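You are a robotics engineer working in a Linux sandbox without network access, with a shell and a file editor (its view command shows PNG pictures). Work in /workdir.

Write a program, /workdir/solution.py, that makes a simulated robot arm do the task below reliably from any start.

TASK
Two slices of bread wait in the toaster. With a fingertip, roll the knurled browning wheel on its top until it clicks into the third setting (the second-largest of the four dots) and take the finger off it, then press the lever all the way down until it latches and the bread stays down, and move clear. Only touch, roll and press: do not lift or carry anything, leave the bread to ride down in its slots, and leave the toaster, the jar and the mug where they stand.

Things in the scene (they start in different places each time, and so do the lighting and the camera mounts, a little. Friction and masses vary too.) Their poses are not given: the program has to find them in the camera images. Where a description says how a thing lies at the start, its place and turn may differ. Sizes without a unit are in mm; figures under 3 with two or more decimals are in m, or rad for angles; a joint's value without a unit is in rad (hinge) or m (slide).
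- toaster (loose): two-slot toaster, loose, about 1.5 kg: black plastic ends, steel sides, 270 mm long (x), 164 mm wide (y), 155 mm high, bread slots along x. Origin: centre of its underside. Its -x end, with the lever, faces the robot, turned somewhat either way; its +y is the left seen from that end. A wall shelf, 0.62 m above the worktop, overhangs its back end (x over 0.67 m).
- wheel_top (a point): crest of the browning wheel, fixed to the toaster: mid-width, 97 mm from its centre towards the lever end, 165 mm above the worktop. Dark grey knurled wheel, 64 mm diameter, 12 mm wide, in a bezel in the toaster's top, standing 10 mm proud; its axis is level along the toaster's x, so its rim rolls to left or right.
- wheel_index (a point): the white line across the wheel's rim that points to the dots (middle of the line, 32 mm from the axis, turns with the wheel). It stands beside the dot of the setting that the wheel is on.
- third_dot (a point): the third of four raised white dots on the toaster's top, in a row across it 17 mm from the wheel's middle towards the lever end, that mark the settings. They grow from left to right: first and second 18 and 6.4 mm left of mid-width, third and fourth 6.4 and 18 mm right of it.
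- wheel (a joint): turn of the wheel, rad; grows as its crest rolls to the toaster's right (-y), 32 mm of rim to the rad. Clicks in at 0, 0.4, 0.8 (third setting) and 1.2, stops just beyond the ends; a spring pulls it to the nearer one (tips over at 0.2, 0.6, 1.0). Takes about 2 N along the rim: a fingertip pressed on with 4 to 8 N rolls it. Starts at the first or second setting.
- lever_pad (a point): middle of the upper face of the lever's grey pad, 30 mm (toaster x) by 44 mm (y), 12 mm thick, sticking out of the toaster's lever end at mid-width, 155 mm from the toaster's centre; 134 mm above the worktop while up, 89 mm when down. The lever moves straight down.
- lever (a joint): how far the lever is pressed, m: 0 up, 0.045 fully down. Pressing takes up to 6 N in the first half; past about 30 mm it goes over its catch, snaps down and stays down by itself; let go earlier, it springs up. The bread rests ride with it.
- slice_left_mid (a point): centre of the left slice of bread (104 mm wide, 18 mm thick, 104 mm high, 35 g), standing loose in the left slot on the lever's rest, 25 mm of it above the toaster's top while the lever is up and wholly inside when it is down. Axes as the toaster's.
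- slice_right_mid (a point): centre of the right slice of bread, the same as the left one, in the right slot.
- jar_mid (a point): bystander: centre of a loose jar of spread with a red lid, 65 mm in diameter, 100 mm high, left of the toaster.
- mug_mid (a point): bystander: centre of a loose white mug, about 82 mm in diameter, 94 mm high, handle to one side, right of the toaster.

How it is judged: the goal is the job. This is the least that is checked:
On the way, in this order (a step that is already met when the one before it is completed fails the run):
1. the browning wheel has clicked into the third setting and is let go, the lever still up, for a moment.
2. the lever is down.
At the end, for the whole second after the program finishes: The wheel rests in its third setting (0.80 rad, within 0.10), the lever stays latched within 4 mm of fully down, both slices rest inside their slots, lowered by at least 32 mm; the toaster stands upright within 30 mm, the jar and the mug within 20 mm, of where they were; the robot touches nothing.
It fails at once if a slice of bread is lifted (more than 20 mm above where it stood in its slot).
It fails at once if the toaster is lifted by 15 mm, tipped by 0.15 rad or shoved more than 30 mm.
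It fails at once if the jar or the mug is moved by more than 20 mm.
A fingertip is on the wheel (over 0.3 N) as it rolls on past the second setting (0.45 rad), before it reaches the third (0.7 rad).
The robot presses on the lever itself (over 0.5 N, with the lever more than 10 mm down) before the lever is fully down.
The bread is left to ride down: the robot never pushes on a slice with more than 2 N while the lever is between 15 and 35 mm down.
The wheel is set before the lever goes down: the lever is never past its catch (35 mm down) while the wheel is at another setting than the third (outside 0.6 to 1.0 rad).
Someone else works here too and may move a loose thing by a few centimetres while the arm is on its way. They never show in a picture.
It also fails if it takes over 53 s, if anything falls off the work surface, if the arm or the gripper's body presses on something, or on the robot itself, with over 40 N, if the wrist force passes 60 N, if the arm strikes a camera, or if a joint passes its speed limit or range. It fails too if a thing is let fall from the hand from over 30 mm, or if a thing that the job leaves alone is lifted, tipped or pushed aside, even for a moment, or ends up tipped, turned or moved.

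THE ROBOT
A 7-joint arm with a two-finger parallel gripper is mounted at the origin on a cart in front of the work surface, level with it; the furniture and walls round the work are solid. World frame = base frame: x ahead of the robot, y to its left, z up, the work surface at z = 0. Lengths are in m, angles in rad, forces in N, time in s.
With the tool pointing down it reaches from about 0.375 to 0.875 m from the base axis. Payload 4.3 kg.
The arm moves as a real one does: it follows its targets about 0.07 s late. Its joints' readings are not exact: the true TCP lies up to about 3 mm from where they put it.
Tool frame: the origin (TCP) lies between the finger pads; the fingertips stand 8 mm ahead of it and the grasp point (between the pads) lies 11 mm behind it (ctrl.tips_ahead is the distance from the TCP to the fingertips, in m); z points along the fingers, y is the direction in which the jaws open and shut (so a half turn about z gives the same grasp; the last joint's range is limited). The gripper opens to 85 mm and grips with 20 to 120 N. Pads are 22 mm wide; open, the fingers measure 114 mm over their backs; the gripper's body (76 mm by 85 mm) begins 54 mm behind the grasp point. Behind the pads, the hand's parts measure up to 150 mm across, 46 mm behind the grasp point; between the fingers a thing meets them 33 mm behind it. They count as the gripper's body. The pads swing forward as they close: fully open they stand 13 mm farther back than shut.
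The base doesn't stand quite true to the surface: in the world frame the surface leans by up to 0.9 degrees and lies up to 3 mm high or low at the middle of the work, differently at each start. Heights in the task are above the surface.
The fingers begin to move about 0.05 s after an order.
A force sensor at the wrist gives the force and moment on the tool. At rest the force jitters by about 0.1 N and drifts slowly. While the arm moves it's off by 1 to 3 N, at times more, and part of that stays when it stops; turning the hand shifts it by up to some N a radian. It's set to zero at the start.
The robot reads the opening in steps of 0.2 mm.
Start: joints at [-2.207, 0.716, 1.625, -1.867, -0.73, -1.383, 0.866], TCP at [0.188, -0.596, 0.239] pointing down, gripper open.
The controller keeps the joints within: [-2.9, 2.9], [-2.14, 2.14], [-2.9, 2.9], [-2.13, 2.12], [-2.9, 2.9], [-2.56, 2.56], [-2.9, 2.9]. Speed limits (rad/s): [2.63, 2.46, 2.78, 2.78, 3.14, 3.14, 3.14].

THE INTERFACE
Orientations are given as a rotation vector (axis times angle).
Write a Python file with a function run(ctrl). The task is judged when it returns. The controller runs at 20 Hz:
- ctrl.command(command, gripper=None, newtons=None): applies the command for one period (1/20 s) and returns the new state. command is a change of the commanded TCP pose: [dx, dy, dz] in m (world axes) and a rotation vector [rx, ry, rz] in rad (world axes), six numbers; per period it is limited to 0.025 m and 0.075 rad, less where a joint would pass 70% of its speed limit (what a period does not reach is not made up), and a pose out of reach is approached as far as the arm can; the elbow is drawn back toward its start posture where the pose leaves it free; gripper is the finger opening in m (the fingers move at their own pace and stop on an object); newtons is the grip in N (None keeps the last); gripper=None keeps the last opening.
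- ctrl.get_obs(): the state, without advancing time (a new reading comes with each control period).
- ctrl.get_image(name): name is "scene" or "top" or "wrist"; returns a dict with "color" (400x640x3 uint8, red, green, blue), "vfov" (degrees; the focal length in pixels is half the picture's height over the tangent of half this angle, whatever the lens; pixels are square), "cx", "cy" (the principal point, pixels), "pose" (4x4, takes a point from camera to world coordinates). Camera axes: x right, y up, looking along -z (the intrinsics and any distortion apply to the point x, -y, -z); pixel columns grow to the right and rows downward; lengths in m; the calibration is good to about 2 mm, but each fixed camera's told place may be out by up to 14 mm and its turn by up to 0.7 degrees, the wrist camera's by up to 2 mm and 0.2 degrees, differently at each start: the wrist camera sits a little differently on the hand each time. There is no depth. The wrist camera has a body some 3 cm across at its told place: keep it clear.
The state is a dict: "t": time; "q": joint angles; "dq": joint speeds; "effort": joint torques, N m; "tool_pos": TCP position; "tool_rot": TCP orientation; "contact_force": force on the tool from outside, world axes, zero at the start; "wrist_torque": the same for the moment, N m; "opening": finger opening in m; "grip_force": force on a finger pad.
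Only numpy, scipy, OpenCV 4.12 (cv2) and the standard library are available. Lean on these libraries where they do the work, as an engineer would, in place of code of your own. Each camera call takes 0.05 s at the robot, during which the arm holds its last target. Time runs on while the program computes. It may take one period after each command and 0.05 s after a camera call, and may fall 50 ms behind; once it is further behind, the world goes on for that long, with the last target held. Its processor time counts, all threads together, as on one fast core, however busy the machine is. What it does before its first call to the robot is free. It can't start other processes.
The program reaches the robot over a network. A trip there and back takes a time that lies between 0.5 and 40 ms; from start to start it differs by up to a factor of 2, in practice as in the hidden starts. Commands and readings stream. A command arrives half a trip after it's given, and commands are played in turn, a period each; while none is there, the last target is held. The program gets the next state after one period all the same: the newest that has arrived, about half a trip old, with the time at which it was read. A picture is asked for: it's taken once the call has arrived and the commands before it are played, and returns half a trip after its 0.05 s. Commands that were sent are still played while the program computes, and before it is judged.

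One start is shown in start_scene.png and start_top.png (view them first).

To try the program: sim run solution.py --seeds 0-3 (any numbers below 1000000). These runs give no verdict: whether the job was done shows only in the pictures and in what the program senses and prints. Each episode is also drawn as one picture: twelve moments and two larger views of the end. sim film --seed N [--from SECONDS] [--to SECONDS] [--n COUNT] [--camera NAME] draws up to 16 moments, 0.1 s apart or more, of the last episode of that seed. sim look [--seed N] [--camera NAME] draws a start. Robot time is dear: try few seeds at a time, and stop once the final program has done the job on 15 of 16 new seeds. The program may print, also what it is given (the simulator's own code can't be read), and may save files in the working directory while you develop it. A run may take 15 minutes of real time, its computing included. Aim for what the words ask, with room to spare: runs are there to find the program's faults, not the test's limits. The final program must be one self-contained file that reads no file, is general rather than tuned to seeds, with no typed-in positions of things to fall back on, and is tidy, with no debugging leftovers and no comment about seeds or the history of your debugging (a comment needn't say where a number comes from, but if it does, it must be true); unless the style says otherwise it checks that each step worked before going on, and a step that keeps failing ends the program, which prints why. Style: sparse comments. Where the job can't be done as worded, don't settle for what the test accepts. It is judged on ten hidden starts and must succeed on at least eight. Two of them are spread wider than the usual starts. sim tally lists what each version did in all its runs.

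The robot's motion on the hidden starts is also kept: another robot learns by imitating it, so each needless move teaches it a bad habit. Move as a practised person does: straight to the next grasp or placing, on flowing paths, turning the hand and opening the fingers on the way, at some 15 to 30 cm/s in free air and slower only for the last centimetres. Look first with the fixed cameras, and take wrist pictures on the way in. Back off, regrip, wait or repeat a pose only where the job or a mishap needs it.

View /workdir/start_scene.png

View /workdir/start_top.png

```bash
cd /workdir; ls -la; sim --help; sim run --help; sim look --help; sim film --help; nproc; python3 -c "import matplotlib"
```

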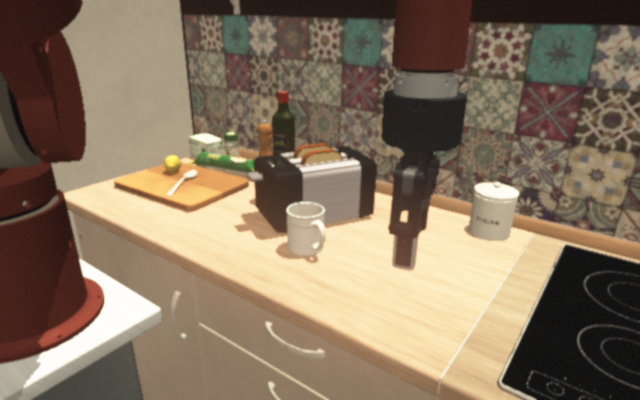

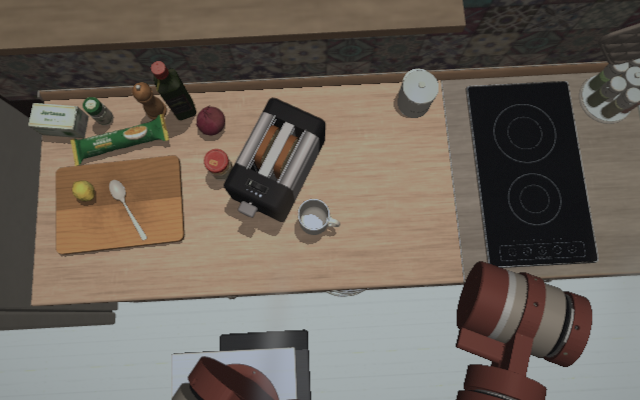

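```text
total 664
drwxr-xr-x  3 agent agent   4096 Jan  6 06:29 .
drwxr-xr-x 23 root  root    4096 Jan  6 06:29 ..
drwxr-xr-x  2 agent agent   4096 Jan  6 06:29 pics
-rw-r--r--  1 agent agent 386005 Jan  1  1970 start_scene.png
-rw-r--r--  1 agent agent 276552 Jan  1  1970 start_top.png
usage: sim [-h] {run,look,film,tally} ...

positional arguments:
  {run,look,film,tally}

options:
  -h, --help            show this help message and exit
usage: sim run [-h] [--seeds SEEDS] [--film] program

positional arguments:
  program

options:
  -h, --help     show this help message and exit
  --seeds SEEDS
  --film
usage: sim look [-h] [--seed SEED] [--camera CAMERA]

options:
  -h, --help       show this help message and exit
  --seed SEED
  --camera CAMERA
usage: sim film [-h] [--seed SEED] [--from START] [--to STOP] [--n N]
                [--camera CAMERA]

options:
  -h, --help       show this help message and exit
  --seed SEED
  --from START
  --to STOP
  --n N
  --camera CAMERA
4
Traceback (most recent call last):
  File "<string>", line 1, in <module>
    import matplotlib
ModuleNotFoundError: No module named 'matplotlib'
```

```bash
cd /workdir; mkdir -p d; cat > probe.py <<'E'
import numpy as np, pickle, time, os
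def run(ctrl):
    o=ctrl.get_obs(); print(o, ctrl.tips_ahead, [a for a in dir(ctrl) if not a.startswith('_')])
    D={'obs':o}
    for n in ('scene','top','wrist'):
        D[n]=ctrl.get_image(n)
        print(n,{k:v for k,v in D[n].items() if k!='color'})
    pickle.dump(D,open('/workdir/d/p%d.pkl'%len(os.listdir('/workdir/d')),'wb'))
E
sim run probe.py --seeds 0-1; ls d pics; for s in 2 3 4 5 6 7; do sim look --seed $s --camera top; done
```

```text
seed 0: ran (1.55 s)
  peaks (forces smoothed over 0.04 s; joint_speed as a share of its limit): {'wrist_N': 0.03, 'joint_speed': 0.0}
  printed:
    {'t': 0.0, 'q': array([-2.20740432,  0.71620645,  1.6243244 , -1.86708367, -0.72986055,
           -1.3833116 ,  0.86590795]), 'dq': array([-0.0037227 , -0.00137088, -0.0033484 , -0.00040917,  0.00149148,
            0.00600491,  0.00064825]), 'effort': array([-2.32263970e-02, -1.13691950e+02,  2.06492348e+01,  2.40730646e+01,
           -1.70554244e+00,  1.51964491e-02,  7.56271488e-03]), 'tool_pos': array([ 0.18746557, -0.59600179,  0.23891225]), 'tool_rot': array([-2.53241579e+00,  1.85807179e+00,  6.51886675e-04]), 'contact_force': array([0., 0., 0.]), 'wrist_torque': array([-0.00196372, -0.00127021, -0.00295375]), 'grip_force': 0.0, 'opening': 0.08547} 0.008 ['MotionError', 'command', 'get_image', 'get_obs', 'tips_ahead']
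    scene {'vfov': 49.043993524902085, 'cx': 312.4402739828384, 'cy': 202.7569389125326, 'pose': array([[ 0.57852281,  0.31432197, -0.75267061, -0.207285  ],
           [-0.81449848,  0.17325926, -0.55369076, -0.78140264],
           [-0.04363002,  0.93337181,  0.3562492 ,  0.46050526],
           [ 0.        ,  0.        ,  0.        ,  1.        ]])}
    top {'vfov': 41.27136641354456, 'cx': 313.9539314848624, 'cy': 191.65313128097847, 'pose': array([[-0.00992063,  0.9775805 , -0.21032818,  0.2545217 ],
           [-0.99991988, -0.01135228, -0.00560045, -0.23082488],
           [-0.00786259,  0.21025577,  0.9776148 ,  1.40929366],
           [ 0.        ,  0.        ,  0.        ,  1.        ]])}
    wrist {'vfov': 55.69582261012306, 'cx': 317.4510260219943, 'cy': 192.71232972212692, 'pose': array([[-9.53755617e-01,  2.88369382e-01,  8.48134592e-02,
             2.08680773e-01],
           [-3.00582077e-01, -9.15748047e-01, -2.66563181e-01,
            -6.64746700e-01],
           [ 7.99099754e-04, -2.79729537e-01,  9.60078511e-01,
             3.72753942e-01],
           [ 0.00000000e+00,  0.00000000e+00,  0.00000000e+00,
             1.00000000e+00]])}
seed 1: ran (1.52 s)
  peaks (forces smoothed over 0.04 s; joint_speed as a share of its limit): {'wrist_N': 0.02, 'joint_speed': 0.0}
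  printed:
    {'t': 0.0, 'q': array([-2.20741298,  0.71621973,  1.62431264, -1.867086  , -0.72986003,
           -1.38329972,  0.8658981 ]), 'dq': array([-3.19562020e-03, -8.14092931e-05,  3.81195398e-03,  3.18488507e-03,
            1.99720772e-03,  2.50551984e-03,  1.45909491e-03]), 'effort': array([ 1.38032653e+00, -1.15249970e+02,  2.10554664e+01,  2.38403815e+01,
           -1.65451178e+00,  4.58142461e-02,  7.45759810e-03]), 'tool_pos': array([ 0.18745966, -0.59600297,  0.2389036 ]), 'tool_rot': array([-2.53239674e+00,  1.85806999e+00,  6.48706632e-04]), 'contact_force': array([0., 0., 0.]), 'wrist_torque': array([ 0.00291479, -0.00666891,  0.00197307]), 'grip_force': 0.0, 'opening': 0.08547} 0.008 ['MotionError', 'command', 'get_image', 'get_obs', 'tips_ahead']
    scene {'vfov': 49.043993524902085, 'cx': 312.4402739828384, 'cy': 202.7569389125326, 'pose': array([[ 0.5871987 ,  0.30482888, -0.74985135, -0.18204062],
           [-0.80934387,  0.20662139, -0.54979097, -0.75644   ],
           [-0.01265684,  0.92972413,  0.3680392 ,  0.46618493],
           [ 0.        ,  0.        ,  0.        ,  1.        ]])}
    top {'vfov': 41.27136641354456, 'cx': 313.9539314848624, 'cy': 191.65313128097847, 'pose': array([[-1.87124582e-02,  9.84372275e-01, -1.75103024e-01,
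             2.61389115e-01],
           [-9.99824420e-01, -1.85960893e-02,  2.30548815e-03,
            -2.25582839e-01],
           [-9.86772858e-04,  1.75115421e-01,  9.84547417e-01,
             1.39875857e+00],
           [ 0.00000000e+00,  0.00000000e+00,  0.00000000e+00,
             1.00000000e+00]])}
    wrist {'vfov': 55.69582261012306, 'cx': 317.4510260219943, 'cy': 192.71232972212692, 'pose': array([[-9.53761235e-01,  2.88353030e-01,  8.48058712e-02,
             2.08670561e-01],
           [-3.00564261e-01, -9.15751373e-01, -2.66571844e-01,
            -6.64750893e-01],
           [ 7.94294099e-04, -2.79735505e-01,  9.60076776e-01,
             3.72752979e-01],
           [ 0.00000000e+00,  0.00000000e+00,  0.00000000e+00,
             1.00000000e+00]])}
2 run
d:
p0.pkl
p1.pkl

pics:
picture: /workdir/pics/look_1.png
picture: /workdir/pics/look_2.png
picture: /workdir/pics/look_3.png
picture: /workdir/pics/look_4.png
picture: /workdir/pics/look_5.png
picture: /workdir/pics/look_6.png
```

```bash
cd /workdir; python3 -c "
import cv2,numpy as np,pickle
ims=[cv2.imread('pics/look_%d.png'%i) for i in range(1,7)]
print(ims[0].shape)
cv2.imwrite('d/m.png',np.vstack([np.hstack(ims[i:i+2]) for i in (0,2,4)]))
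R=[]
for i in (0,1):
    D=pickle.load(open('d/p%d.pkl'%i,'rb'))
    R.append(np.hstack([D[n]['color'][...,::-1] for n in ('scene','top','wrist')]))
cv2.imwrite('d/m2.png',np.vstack(R))
a=cv2.imread('start_top.png')[80:250,190:360]
cv2.imwrite('d/m3.png',cv2.resize(a,None,fx=6,fy=6,interpolation=cv2.INTER_CUBIC))
"
```

View /workdir/d/m.png

View /workdir/d/m2.png

View /workdir/d/m3.png

```text
(400, 640, 3)
```

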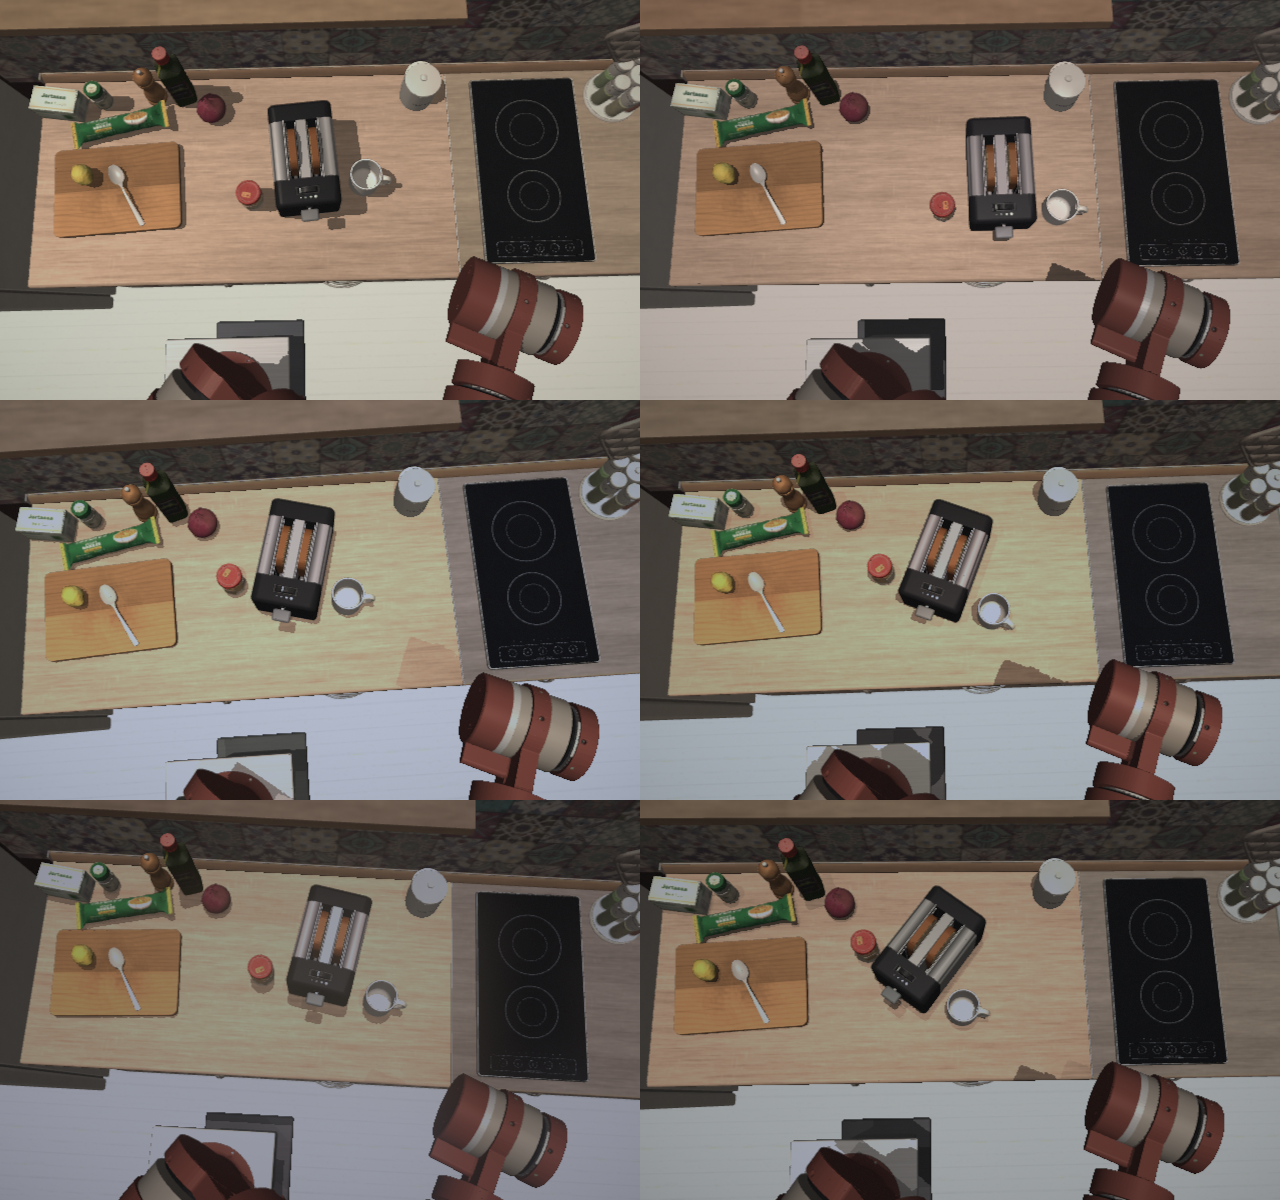

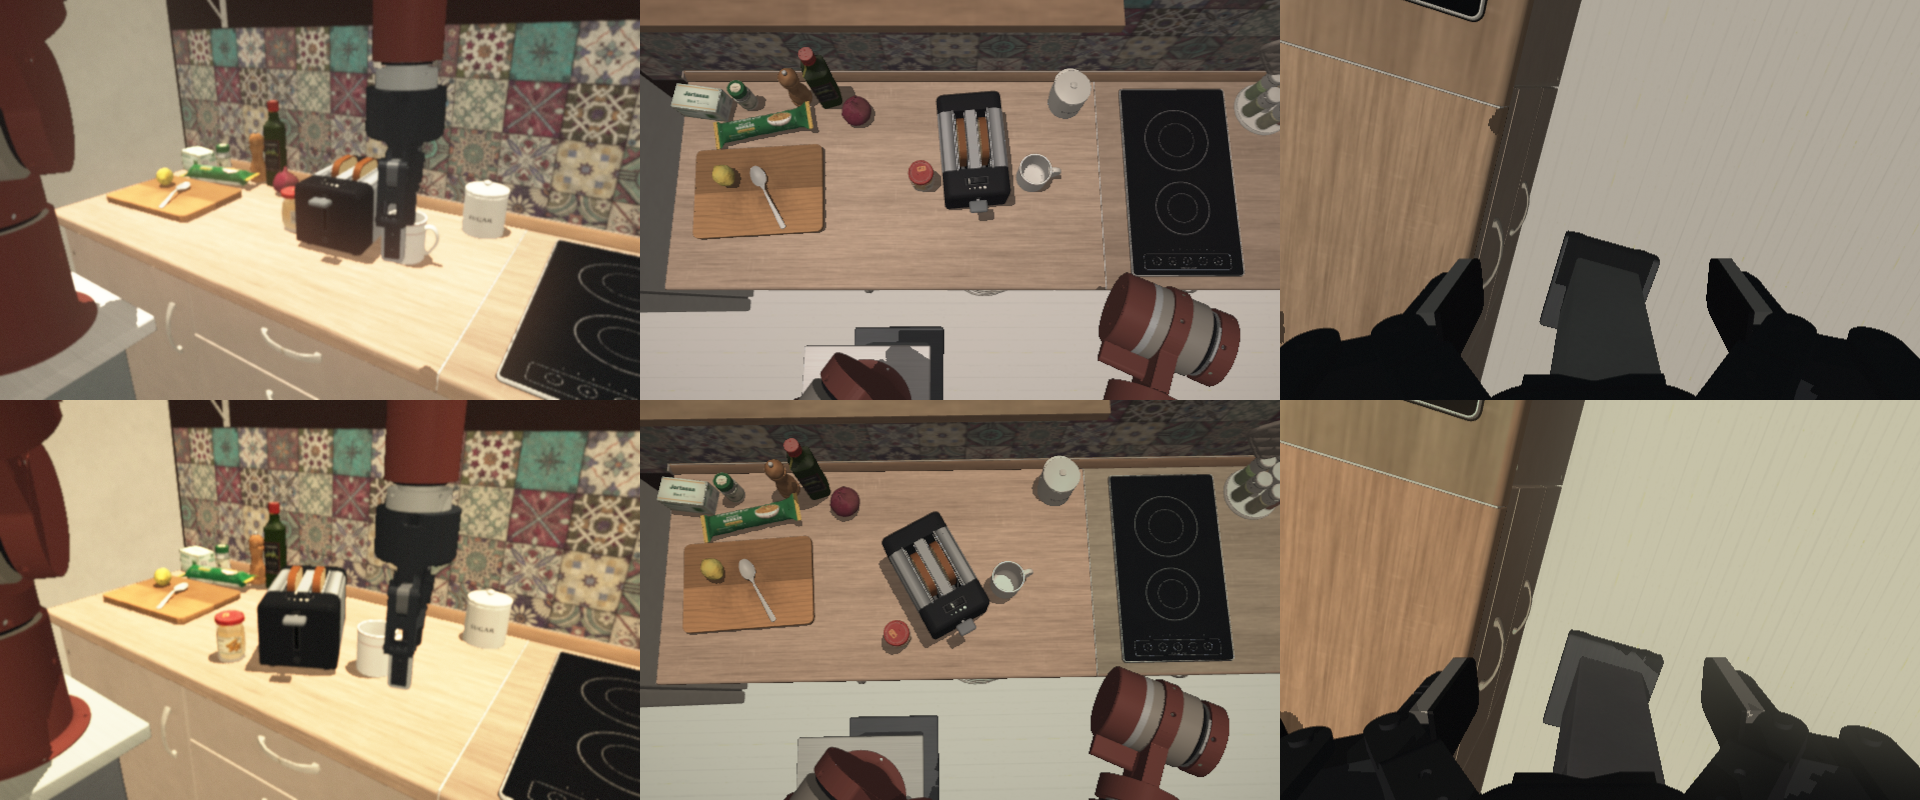

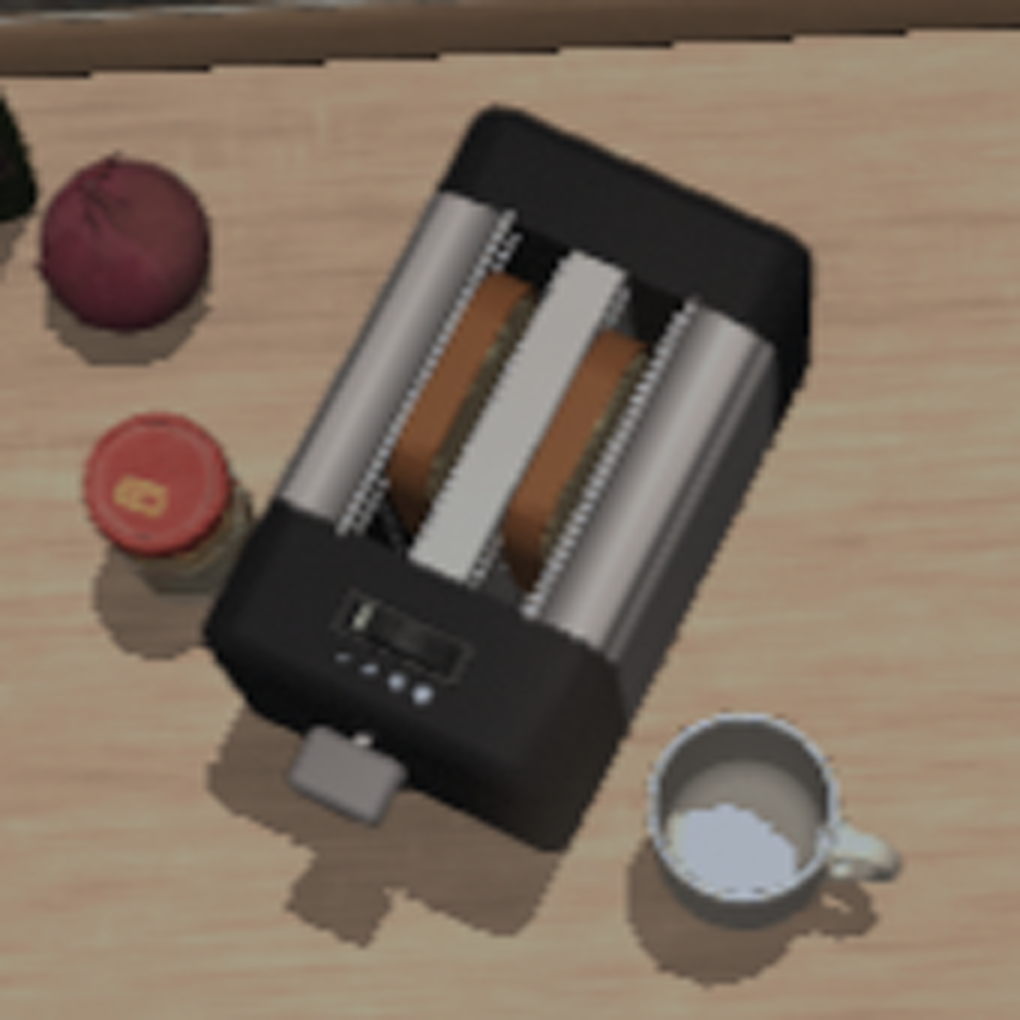

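```bash
cd /workdir; cat > u.py <<'E'
import cv2,numpy as np,pickle
from scipy.spatial.transform import Rotation as Rot
def proj(im,P):
    T=im['pose'];f=200/np.tan(np.radians(im['vfov'])/2)
    c=(np.asarray(P)-T[:3,3])@T[:3,:3]
    return np.stack([im['cx']+f*c[...,0]/-c[...,2],im['cy']-f*c[...,1]/-c[...,2]],-1)
def back(im,uv,z):
    T=im['pose'];f=200/np.tan(np.radians(im['vfov'])/2)
    d=T[:3,:3]@[(uv[0]-im['cx'])/f,-(uv[1]-im['cy'])/f,-1]
    return T[:3,3]+d*(z-T[2,3])/d[2]
def rect(im,x,y,yaw,z,hx,hy,res):
    a,b=np.meshgrid(np.arange(hx,-hx-1e-9,-res),np.arange(hy,-hy-1e-9,-res),indexing='ij')
    c,s=np.cos(yaw),np.sin(yaw)
    uv=proj(im,np.stack([x+c*a-s*b,y+s*a+c*b,0*a+z],-1)).astype('f4')
    return cv2.remap(im['color'],uv[...,0],uv[...,1],cv2.INTER_CUBIC)[...,::-1].copy()
E
python3 -c "
from u import *
R=[]
for i,(a,b) in enumerate([((329,111),(334,168)),((285,137),(312,188))]):
    D=pickle.load(open('d/p%d.pkl'%i,'rb'));im=D['top']
    A,B=back(im,a,.155),back(im,b,.155);c=(A+B)/2;yaw=np.arctan2(*(A-B)[1::-1]);print(c,yaw)
    R.append(rect(im,c[0],c[1],yaw,.155,.2,.15,.0005))
    o=D['obs'];Rt=Rot.from_rotvec(o['tool_rot']).as_matrix();T=D['wrist']['pose'];print(Rt.T@(T[:3,3]-o['tool_pos']),Rt.T@T[:3,:3])
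cv2.imwrite('d/m.png',np.hstack(R))
"
```

View /workdir/d/m.png

```text
[ 0.65635518 -0.26817649  0.155     ] 0.06689449381435936
[ 0.07184721  0.00035674 -0.13389322] [[ 5.00143137e-04  9.60278682e-01  2.79042295e-01]
 [ 9.99999299e-01 -1.80915569e-04 -1.16976325e-03]
 [-1.07281562e-03  2.79042684e-01 -9.60278100e-01]]
[ 0.55496126 -0.19243653  0.155     ] 0.4617423041850196
[ 0.07184771  0.00035936 -0.1339015 ] [[ 4.87698817e-04  9.60279208e-01  2.79040509e-01]
 [ 9.99999295e-01 -1.66280537e-04 -1.17553803e-03]
 [-1.08244572e-03  2.79040885e-01 -9.60278612e-01]]
```

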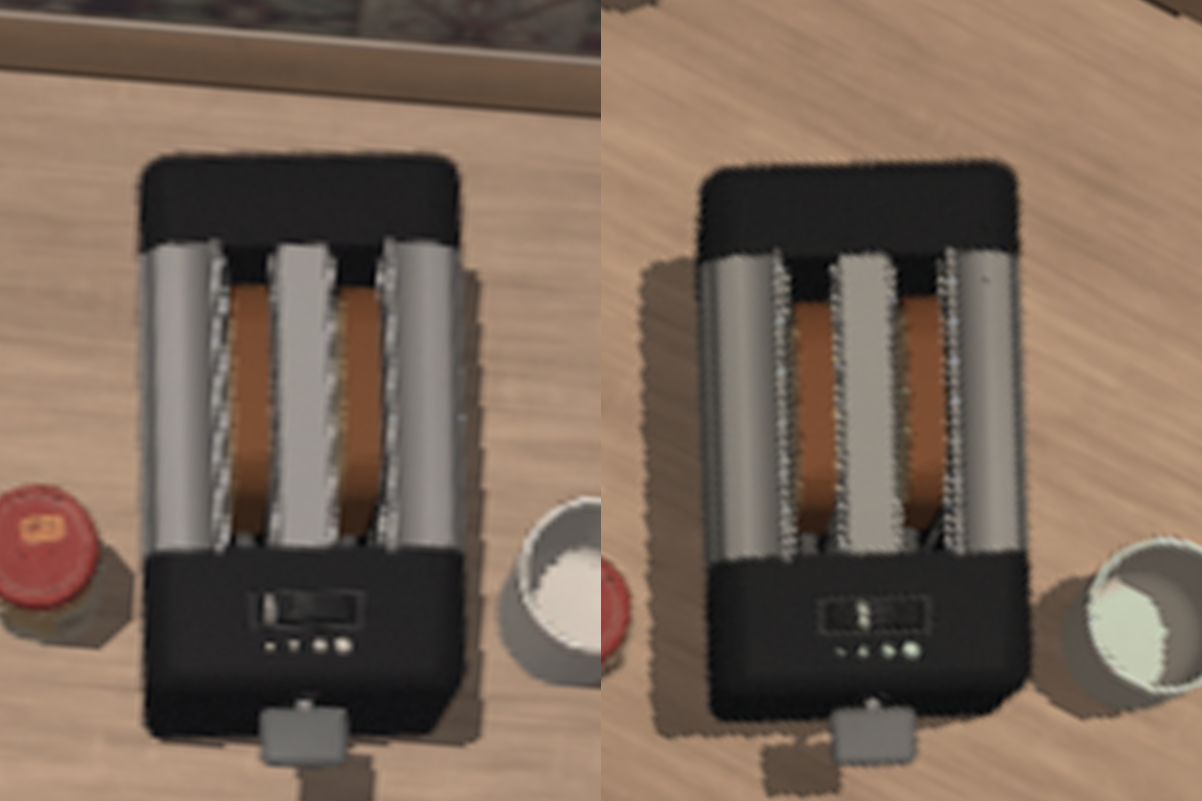

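```bash
cd /workdir; cat > coarse.py <<'E'
import cv2,numpy as np
from u import proj
def rot2(a):
    c,s=np.cos(a),np.sin(a); return np.array([[c,-s],[s,c]])
def shade(x,y):
    y=np.abs(y); v=np.full(x.shape,.8,'f4')
    v[(np.abs(x)<.135)&(y<.082)]=0
    steel=(x>-.065)&(x<.086)&(y<.078)
    v[steel]=.8
    v[steel&(y>.014)&(y<.040)]=.2
    v[(x>-.172)&(x<-.142)&(y<.022)]=.6
    return v
RES=.004
g=np.arange(-40,41)*RES
X,Y=np.meshgrid(g,g,indexing='ij')
YAWS=np.radians(np.arange(-72,73,3))
TM=[]
for a in YAWS:
    x=np.cos(a)*X+np.sin(a)*Y; y=-np.sin(a)*X+np.cos(a)*Y
    m=(np.abs(x)<.148)&(np.abs(y)<.092)
    t=cv2.GaussianBlur(shade(x,y),(0,0),.8); t=(t-t[m].mean())*m
    TM.append((t/np.linalg.norm(t)).astype('f4'))
def coarse(im):
    xs=np.arange(.2,.98,RES); ys=np.arange(-.65,.35,RES)
    A,B=np.meshgrid(xs,ys,indexing='ij')
    uv=proj(im,np.stack([A,B,0*A+.155],-1)).astype('f4')
    gr=cv2.cvtColor(im['color'],cv2.COLOR_RGB2GRAY).astype('f4')
    r=cv2.remap(gr,uv[...,0],uv[...,1],cv2.INTER_LINEAR,borderMode=cv2.BORDER_REPLICATE)
    best=[]
    for a,t in zip(YAWS,TM):
        _,s,_,l=cv2.minMaxLoc(cv2.matchTemplate(r,t,cv2.TM_CCOEFF_NORMED))
        best.append((s,xs[l[1]+40],ys[l[0]+40],a))
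    return max(best)
if __name__=='__main__':
    import pickle,time
    for i in (1,0):
        im=pickle.load(open('d/p%d.pkl'%i,'rb'))['top'];t=time.process_time();print(coarse(im),time.process_time()-t)
    for i in range(1,7):
        im['color']=cv2.imread('pics/look_%d.png'%i)[...,::-1].copy();print(np.round(coarse(im),3))
E
python3 coarse.py
cat > probe2.py <<'E'
import sys; sys.path.insert(0,'/workdir')
E
( echo "import pickle,os"; cat u.py; sed '/^from u/d;/^if __name__/,$d' coarse.py; cat <<'E'
def RR(yaw): return Rot.from_euler('z',yaw)*Rot.from_euler('x',np.pi)
def mj(s):
    s=np.clip(s,0,1); return s**3*(10-15*s+6*s*s)
def run(ctrl):
    top=ctrl.get_image('top'); s,x,y,yaw=coarse(top); print(s,x,y,yaw)
    o=ctrl.get_obs(); p=o['tool_pos'].copy(); R=Rot.from_rotvec(o['tool_rot'])
    M=R.as_matrix(); y0=np.arctan2(M[1,0],M[0,0]); p0=p.copy()
    goal=np.r_[np.array([x,y])+rot2(yaw)@[-.097,0],.25]
    D={'top':top,'c':(x,y,yaw),'im':[],'log':[]}
    ctrl.command(np.zeros(6),gripper=0)
    for k in range(1,86):
        pn=p0+(goal-p0)*mj(k/55)+np.array([0,0,-.055])*mj((k-48)/28); Rn=RR(y0+(yaw-y0)*mj(k/50))
        o=ctrl.command(np.r_[pn-p,(Rn*R.inv()).as_rotvec()]); p,R=pn,Rn
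        D['log'].append((p,R.as_rotvec(),o))
        if k in (32,38,44,52,60,66,85): D['im'].append((k,ctrl.get_image('wrist'),ctrl.get_obs()))
    D['top2']=ctrl.get_image('top');D['scene2']=ctrl.get_image('scene')
    pickle.dump(D,open('/workdir/d/q%d.pkl'%len([f for f in os.listdir('/workdir/d') if f[0]=='q']),'wb'))
E
) > probe2.py; sim run probe2.py --seeds 0,1,6,7
```

```text
(0.5561059713363647, np.float64(0.5320000000000003), np.float64(-0.1859999999999996), np.float64(0.47123889803846897)) 0.10873734300000004
(0.5668017864227295, np.float64(0.6440000000000003), np.float64(-0.2699999999999997), np.float64(0.10471975511965978)) 0.022326338999999917
[ 0.543  0.62  -0.198  0.105]
[ 0.524  0.576 -0.338  0.052]
[ 0.543  0.62  -0.174 -0.209]
[ 0.564  0.616 -0.206 -0.367]
[ 0.612  0.656 -0.262 -0.262]
[ 0.478  0.648 -0.162 -0.628]
seed 0: ran (6.43 s)
  peaks (forces smoothed over 0.04 s; joint_speed as a share of its limit): {'wrist_N': 2.58, 'joint_speed': 0.23}
  printed:
    0.566784679889679 0.6440000000000003 -0.2699999999999997 0.10471975511965978
seed 1: ran (6.41 s)
  peaks (forces smoothed over 0.04 s; joint_speed as a share of its limit): {'wrist_N': 3.38, 'joint_speed': 0.77}
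  printed:
    0.5560044050216675 0.5320000000000003 -0.1859999999999996 0.47123889803846897
seed 6: ran (6.46 s)
  peaks (forces smoothed over 0.04 s; joint_speed as a share of its limit): {'wrist_N': 2.79, 'joint_speed': 0.24}
  printed:
    0.5960090756416321 0.6320000000000003 -0.2779999999999997 -0.20943951023931956
seed 7: ran (6.54 s)
  peaks (forces smoothed over 0.04 s; joint_speed as a share of its limit): {'wrist_N': 3.62, 'joint_speed': 0.53}
  printed:
    0.4857207238674164 0.6200000000000003 -0.19399999999999962 -0.6806784082777885
seed 0 drawn, picture: /workdir/pics/film_6_0.png
seed 1 drawn, picture: /workdir/pics/film_6_1.png
seed 6 drawn, picture: /workdir/pics/film_6_6.png
seed 7 drawn, picture: /workdir/pics/film_6_7.png
4 run
```

```bash
cd /workdir; python3 -c "
from u import *
np.set_printoptions(precision=4,suppress=True,linewidth=170)
R=[]
for i in range(4):
    D=pickle.load(open('d/q%d.pkl'%i,'rb'))
    R.append(np.vstack([cv2.resize(im['color'][...,::-1],None,fx=.7,fy=.7,interpolation=cv2.INTER_AREA) for k,im,o in D['im']]))
    print(D['c'])
    for p,r,o in D['log'][::(3 if i in(1,) else 12)]: print(round(o['t'],3),p,o['tool_pos']-p,round((Rot.from_rotvec(r)*Rot.from_rotvec(o['tool_rot']).inv()).magnitude(),3),o['contact_force'].round(1),o['q'].round(2),o['opening'])
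cv2.imwrite('d/m.png',np.hstack(R))
"
```

View /workdir/d/m.png

View /workdir/pics/film_6_1.png

```text
(np.float64(0.5320000000000003), np.float64(-0.1859999999999996), np.float64(0.47123889803846897))
0.167 [ 0.1875 -0.596   0.2389] [-0. -0. -0.] 0.001 [ 0.   0.1 -0.3] [-2.21  0.72  1.62 -1.87 -0.73 -1.38  0.87] 0.08295000000000001
0.767 [ 0.2106 -0.5632  0.2399] [-0.0067 -0.0103  0.0001] 0.058 [ 0.1  0.3 -0.4] [-2.21  0.71  1.68 -1.92 -0.72 -1.38  0.79] 0.0
1.367 [ 0.2946 -0.444   0.2435] [-0.0182 -0.0231 -0.0003] 0.115 [0.6 0.6 1.3] [-2.19  0.68  1.91 -2.11 -0.65 -1.35  0.49] 0.0
2.05 [ 0.3937 -0.3036  0.2478] [-0.0159 -0.0237 -0.0013] 0.099 [ 0.1  1.  -0.2] [-1.7   0.22  1.39 -2.13 -0.25 -0.99 -0.36] 0.0
2.817 [ 0.4427 -0.234   0.2499] [-0.009  -0.01   -0.0015] 0.032 [-0.4  0.3  0.5] [-1.5   0.21  1.38 -2.13 -0.24 -1.   -0.42] 0.0
3.583 [ 0.4456 -0.23    0.2262] [-0.0073 -0.0053  0.0016] 0.033 [-0.3  0.4 -0.9] [-1.32  0.24  1.18 -2.12 -0.28 -0.95 -0.42] 0.0
4.267 [ 0.4456 -0.23    0.1956] [-0.0044 -0.0046  0.0012] 0.026 [ 0.2  0.6 -0. ] [-1.13  0.29  0.95 -2.12 -0.31 -0.87 -0.44] 0.0
4.867 [ 0.4456 -0.23    0.195 ] [-0.0032 -0.004  -0.0007] 0.024 [0.3 0.8 0.1] [-1.12  0.3   0.94 -2.12 -0.32 -0.87 -0.44] 0.0
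(np.float64(0.6440000000000003), np.float64(-0.2699999999999997), np.float64(0.10471975511965978))
0.167 [ 0.1875 -0.596   0.2389] [-0. -0. -0.] 0.001 [ 0.1  0.  -0.2] [-2.21  0.72  1.62 -1.87 -0.73 -1.38  0.87] 0.084
0.317 [ 0.1887 -0.5949  0.2389] [-0.0013 -0.0012  0.0003] 0.006 [-0.1 -0.1  0. ] [-2.21  0.72  1.62 -1.87 -0.73 -1.38  0.87] 0.06384000000000001
0.467 [ 0.1935 -0.5907  0.2391] [-0.0056 -0.0051  0.0006] 0.024 [-0.4 -0.3 -0.1] [-2.21  0.71  1.63 -1.87 -0.73 -1.38  0.86] 0.041370000000000004
0.617 [ 0.2036 -0.5818  0.2394] [-0.0103 -0.0086  0.0006] 0.04 [-0.9 -0.2 -0.2] [-2.21  0.71  1.64 -1.88 -0.73 -1.38  0.85] 0.01743
0.767 [ 0.2197 -0.5677  0.2399] [-0.0123 -0.0105  0.0001] 0.053 [-1.5 -0.4  0.8] [-2.2   0.71  1.66 -1.9  -0.72 -1.38  0.82] 0.0
0.917 [ 0.2419 -0.5482  0.2406] [-0.015  -0.0132  0.0001] 0.068 [-0.7 -0.6 -0.9] [-2.18  0.71  1.69 -1.93 -0.72 -1.38  0.79] 0.0
1.067 [ 0.2696 -0.5239  0.2414] [-0.0179 -0.0158  0.    ] 0.081 [-0.7  0.9 -0. ] [-2.15  0.7   1.73 -1.96 -0.71 -1.37  0.75] 0.0
1.217 [ 0.3018 -0.4957  0.2424] [-0.0204 -0.018  -0.0001] 0.09 [ 0.1  0.1 -0.8] [-2.12  0.7   1.77 -1.99 -0.7  -1.37  0.7 ] 0.0
1.367 [ 0.337  -0.4648  0.2435] [-0.0211 -0.0197  0.0006] 0.094 [-0.9  1.4 -0.7] [-2.06  0.7   1.8  -2.01 -0.7  -1.37  0.64] 0.0
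1.517 [ 0.3736 -0.4327  0.2446] [-0.0209 -0.0201  0.0013] 0.093 [-0.3  0.6 -0.3] [-2.    0.7   1.83 -2.03 -0.7  -1.38  0.59] 0.0
1.667 [ 0.41   -0.4008  0.2458] [-0.021  -0.0177  0.0008] 0.085 [ 0.1 -1.   0.3] [-1.92  0.71  1.85 -2.03 -0.7  -1.39  0.53] 0.0
1.9 [ 0.4444 -0.3706  0.2468] [-0.0154 -0.0075 -0.0015] 0.051 [-1.3 -0.8 -0.3] [-1.81  0.73  1.85 -2.03 -0.71 -1.41  0.47] 0.0
2.05 [ 0.4752 -0.3436  0.2478] [-0.022  -0.0162  0.0003] 0.062 [-0.2 -0.7  0.3] [-1.75  0.74  1.85 -2.01 -0.72 -1.42  0.43] 0.0
2.283 [ 0.5011 -0.3209  0.2486] [-0.0102 -0.0051  0.0005] 0.027 [-1.  -0.2  0.1] [-1.64  0.76  1.83 -1.98 -0.73 -1.44  0.39] 0.0
2.433 [ 0.5213 -0.3031  0.2492] [-0.0156 -0.0114  0.    ] 0.028 [-1.  -0.6 -0.7] [-1.6   0.76  1.81 -1.96 -0.74 -1.45  0.37] 0.0
2.667 [ 0.5354 -0.2908  0.2496] [-0.0057 -0.003   0.0006] 0.006 [-1.1 -0.5 -0.1] [-1.53  0.77  1.79 -1.93 -0.75 -1.46  0.35] 0.0
2.817 [ 0.5436 -0.2836  0.2499] [-0.0067 -0.0055  0.0003] 0.003 [-0.9 -0.5 -0.1] [-1.5   0.77  1.78 -1.91 -0.76 -1.47  0.35] 0.0
2.967 [ 0.547  -0.2806  0.2487] [-0.0018 -0.002   0.0011] 0.001 [-0.5 -0.1  0.4] [-1.48  0.77  1.76 -1.9  -0.76 -1.47  0.35] 0.0
3.2 [ 0.5475 -0.2801  0.2443] [-0.0001 -0.0005  0.0039] 0.002 [-1.2 -0.5  0.2] [-1.47  0.77  1.75 -1.9  -0.76 -1.46  0.35] 0.0
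3.35 [ 0.5475 -0.2801  0.2365] [ 0.0019 -0.0022  0.0079] 0.007 [-0.9 -1.   0.5] [-1.46  0.77  1.74 -1.9  -0.77 -1.45  0.35] 0.0
3.583 [ 0.5475 -0.2801  0.2262] [-0.0008 -0.0012  0.0035] 0.004 [-0.9 -0.5 -0.6] [-1.45  0.78  1.72 -1.92 -0.78 -1.42  0.36] 0.0
3.733 [ 0.5475 -0.2801  0.2152] [0.0011 0.0001 0.009 ] 0.003 [-0.7 -0.3  0.4] [-1.45  0.78  1.71 -1.93 -0.79 -1.41  0.36] 0.0
3.967 [ 0.5475 -0.2801  0.2056] [-0.0015 -0.0004  0.0007] 0.003 [-1.2 -0.5 -1. ] [-1.44  0.8   1.68 -1.95 -0.81 -1.39  0.37] 0.0
4.117 [ 0.5475 -0.2801  0.1988] [0.0009 0.0003 0.0053] 0.002 [-0.5 -0.7  0.4] [-1.44  0.8   1.67 -1.95 -0.82 -1.38  0.38] 0.0
4.267 [ 0.5475 -0.2801  0.1956] [ 0.0003 -0.0004  0.0021] 0.002 [-0.8 -0.8 -0.1] [-1.43  0.81  1.66 -1.96 -0.83 -1.37  0.38] 0.0
4.417 [ 0.5475 -0.2801  0.195 ] [-0.0006 -0.0001 -0.0005] 0.001 [-1.1 -0.3 -0.1] [-1.43  0.81  1.65 -1.96 -0.83 -1.36  0.38] 0.0
4.567 [ 0.5475 -0.2801  0.195 ] [ 0.0001  0.0004 -0.0008] 0.002 [-0.8 -0.4  0. ] [-1.43  0.81  1.65 -1.96 -0.83 -1.36  0.38] 0.0
4.717 [ 0.5475 -0.2801  0.195 ] [ 0.0001 -0.0004 -0.0007] 0.001 [-1.  -0.4  0. ] [-1.43  0.81  1.65 -1.96 -0.83 -1.36  0.38] 0.0
4.867 [ 0.5475 -0.2801  0.195 ] [-0.     -0.0009 -0.0001] 0.003 [-0.9 -0.6  0.1] [-1.43  0.8   1.65 -1.96 -0.83 -1.36  0.37] 0.0
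(np.float64(0.6320000000000003), np.float64(-0.2779999999999997), np.float64(-0.20943951023931956))
0.167 [ 0.1875 -0.596   0.2389] [-0. -0. -0.] 0.001 [ 0.1  0.1 -0.2] [-2.21  0.72  1.62 -1.87 -0.73 -1.38  0.87] 0.084
0.767 [ 0.2188 -0.5657  0.2399] [-0.012 -0.011  0.   ] 0.042 [-0.8 -0.7  0.8] [-2.2   0.7   1.66 -1.91 -0.72 -1.37  0.85] 0.0
1.367 [ 0.3327 -0.4556  0.2435] [-0.0214 -0.0204 -0.0002] 0.072 [ 0.1 -0.7 -0.4] [-2.08  0.67  1.8  -2.03 -0.67 -1.34  0.77] 0.0
2.058 [ 0.4668 -0.3258  0.2478] [-0.0226 -0.017  -0.0009] 0.048 [-1.2 -0.6 -0.1] [-1.77  0.68  1.84 -2.05 -0.66 -1.36  0.69] 0.0
2.825 [ 0.5333 -0.2615  0.2499] [-0.0067 -0.0059  0.0001] 0.002 [-0.8 -0.7  0.7] [-1.51  0.71  1.77 -1.96 -0.7  -1.4   0.68] 0.0
3.6 [ 0.5371 -0.2578  0.2262] [-0.0012 -0.0007  0.0018] 0.002 [-0.6 -0.1 -0.5] [-1.46  0.73  1.72 -1.98 -0.74 -1.37  0.7 ] 0.0
4.283 [ 0.5371 -0.2578  0.1956] [ 0.0003 -0.0005  0.0021] 0.002 [-0.4  0.4 -0.2] [-1.43  0.76  1.67 -2.01 -0.79 -1.32  0.72] 0.0
4.883 [ 0.5371 -0.2578  0.195 ] [-0.0002 -0.0004 -0.0005] 0.001 [-0.6  0.1 -0. ] [-1.43  0.76  1.66 -2.01 -0.79 -1.31  0.72] 0.0
(np.float64(0.6200000000000003), np.float64(-0.19399999999999962), np.float64(-0.6806784082777885))
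0.175 [ 0.1875 -0.596   0.2389] [-0. -0.  0.] 0.001 [ 0.  -0.1 -0.1] [-2.21  0.72  1.62 -1.87 -0.73 -1.38  0.87] 0.08484
0.775 [ 0.2195 -0.5545  0.2399] [-0.0134 -0.0159 -0.0001] 0.027 [-0.6 -0.7 -0.3] [-2.21  0.69  1.66 -1.92 -0.7  -1.36  0.89] 0.00021
1.375 [ 0.3358 -0.4037  0.2435] [-0.0249 -0.031  -0.0012] 0.039 [-1.9 -1.5 -0.6] [-2.11  0.54  1.81 -2.12 -0.56 -1.22  0.97] 0.0
2.075 [ 0.4728 -0.226   0.2478] [-0.0294 -0.0313 -0.0036] 0.048 [ 0.  -1.1 -0.4] [-1.59  0.3   1.54 -2.12 -0.34 -1.04  0.92] 0.0
2.858 [ 0.5407 -0.138   0.2499] [-0.009  -0.0107 -0.0002] 0.009 [-0.5 -0.3 -0.1] [-1.27  0.41  1.51 -2.03 -0.46 -1.14  1.13] 0.0
3.658 [ 0.5446 -0.133   0.2262] [-0.0015 -0.0008  0.0017] 0.004 [-0.2  0.1 -0.8] [-1.2   0.46  1.47 -2.03 -0.52 -1.12  1.18] 0.0
4.35 [ 0.5446 -0.133   0.1956] [ 0.0006 -0.0006  0.0025] 0.003 [-0.2  0.  -0.1] [-1.16  0.51  1.42 -2.07 -0.58 -1.07  1.23] 0.0
4.95 [ 0.5446 -0.133   0.195 ] [-0.0006 -0.0002 -0.0004] 0.001 [-0.   0.3 -0. ] [-1.15  0.51  1.41 -2.07 -0.59 -1.06  1.23] 0.0
```

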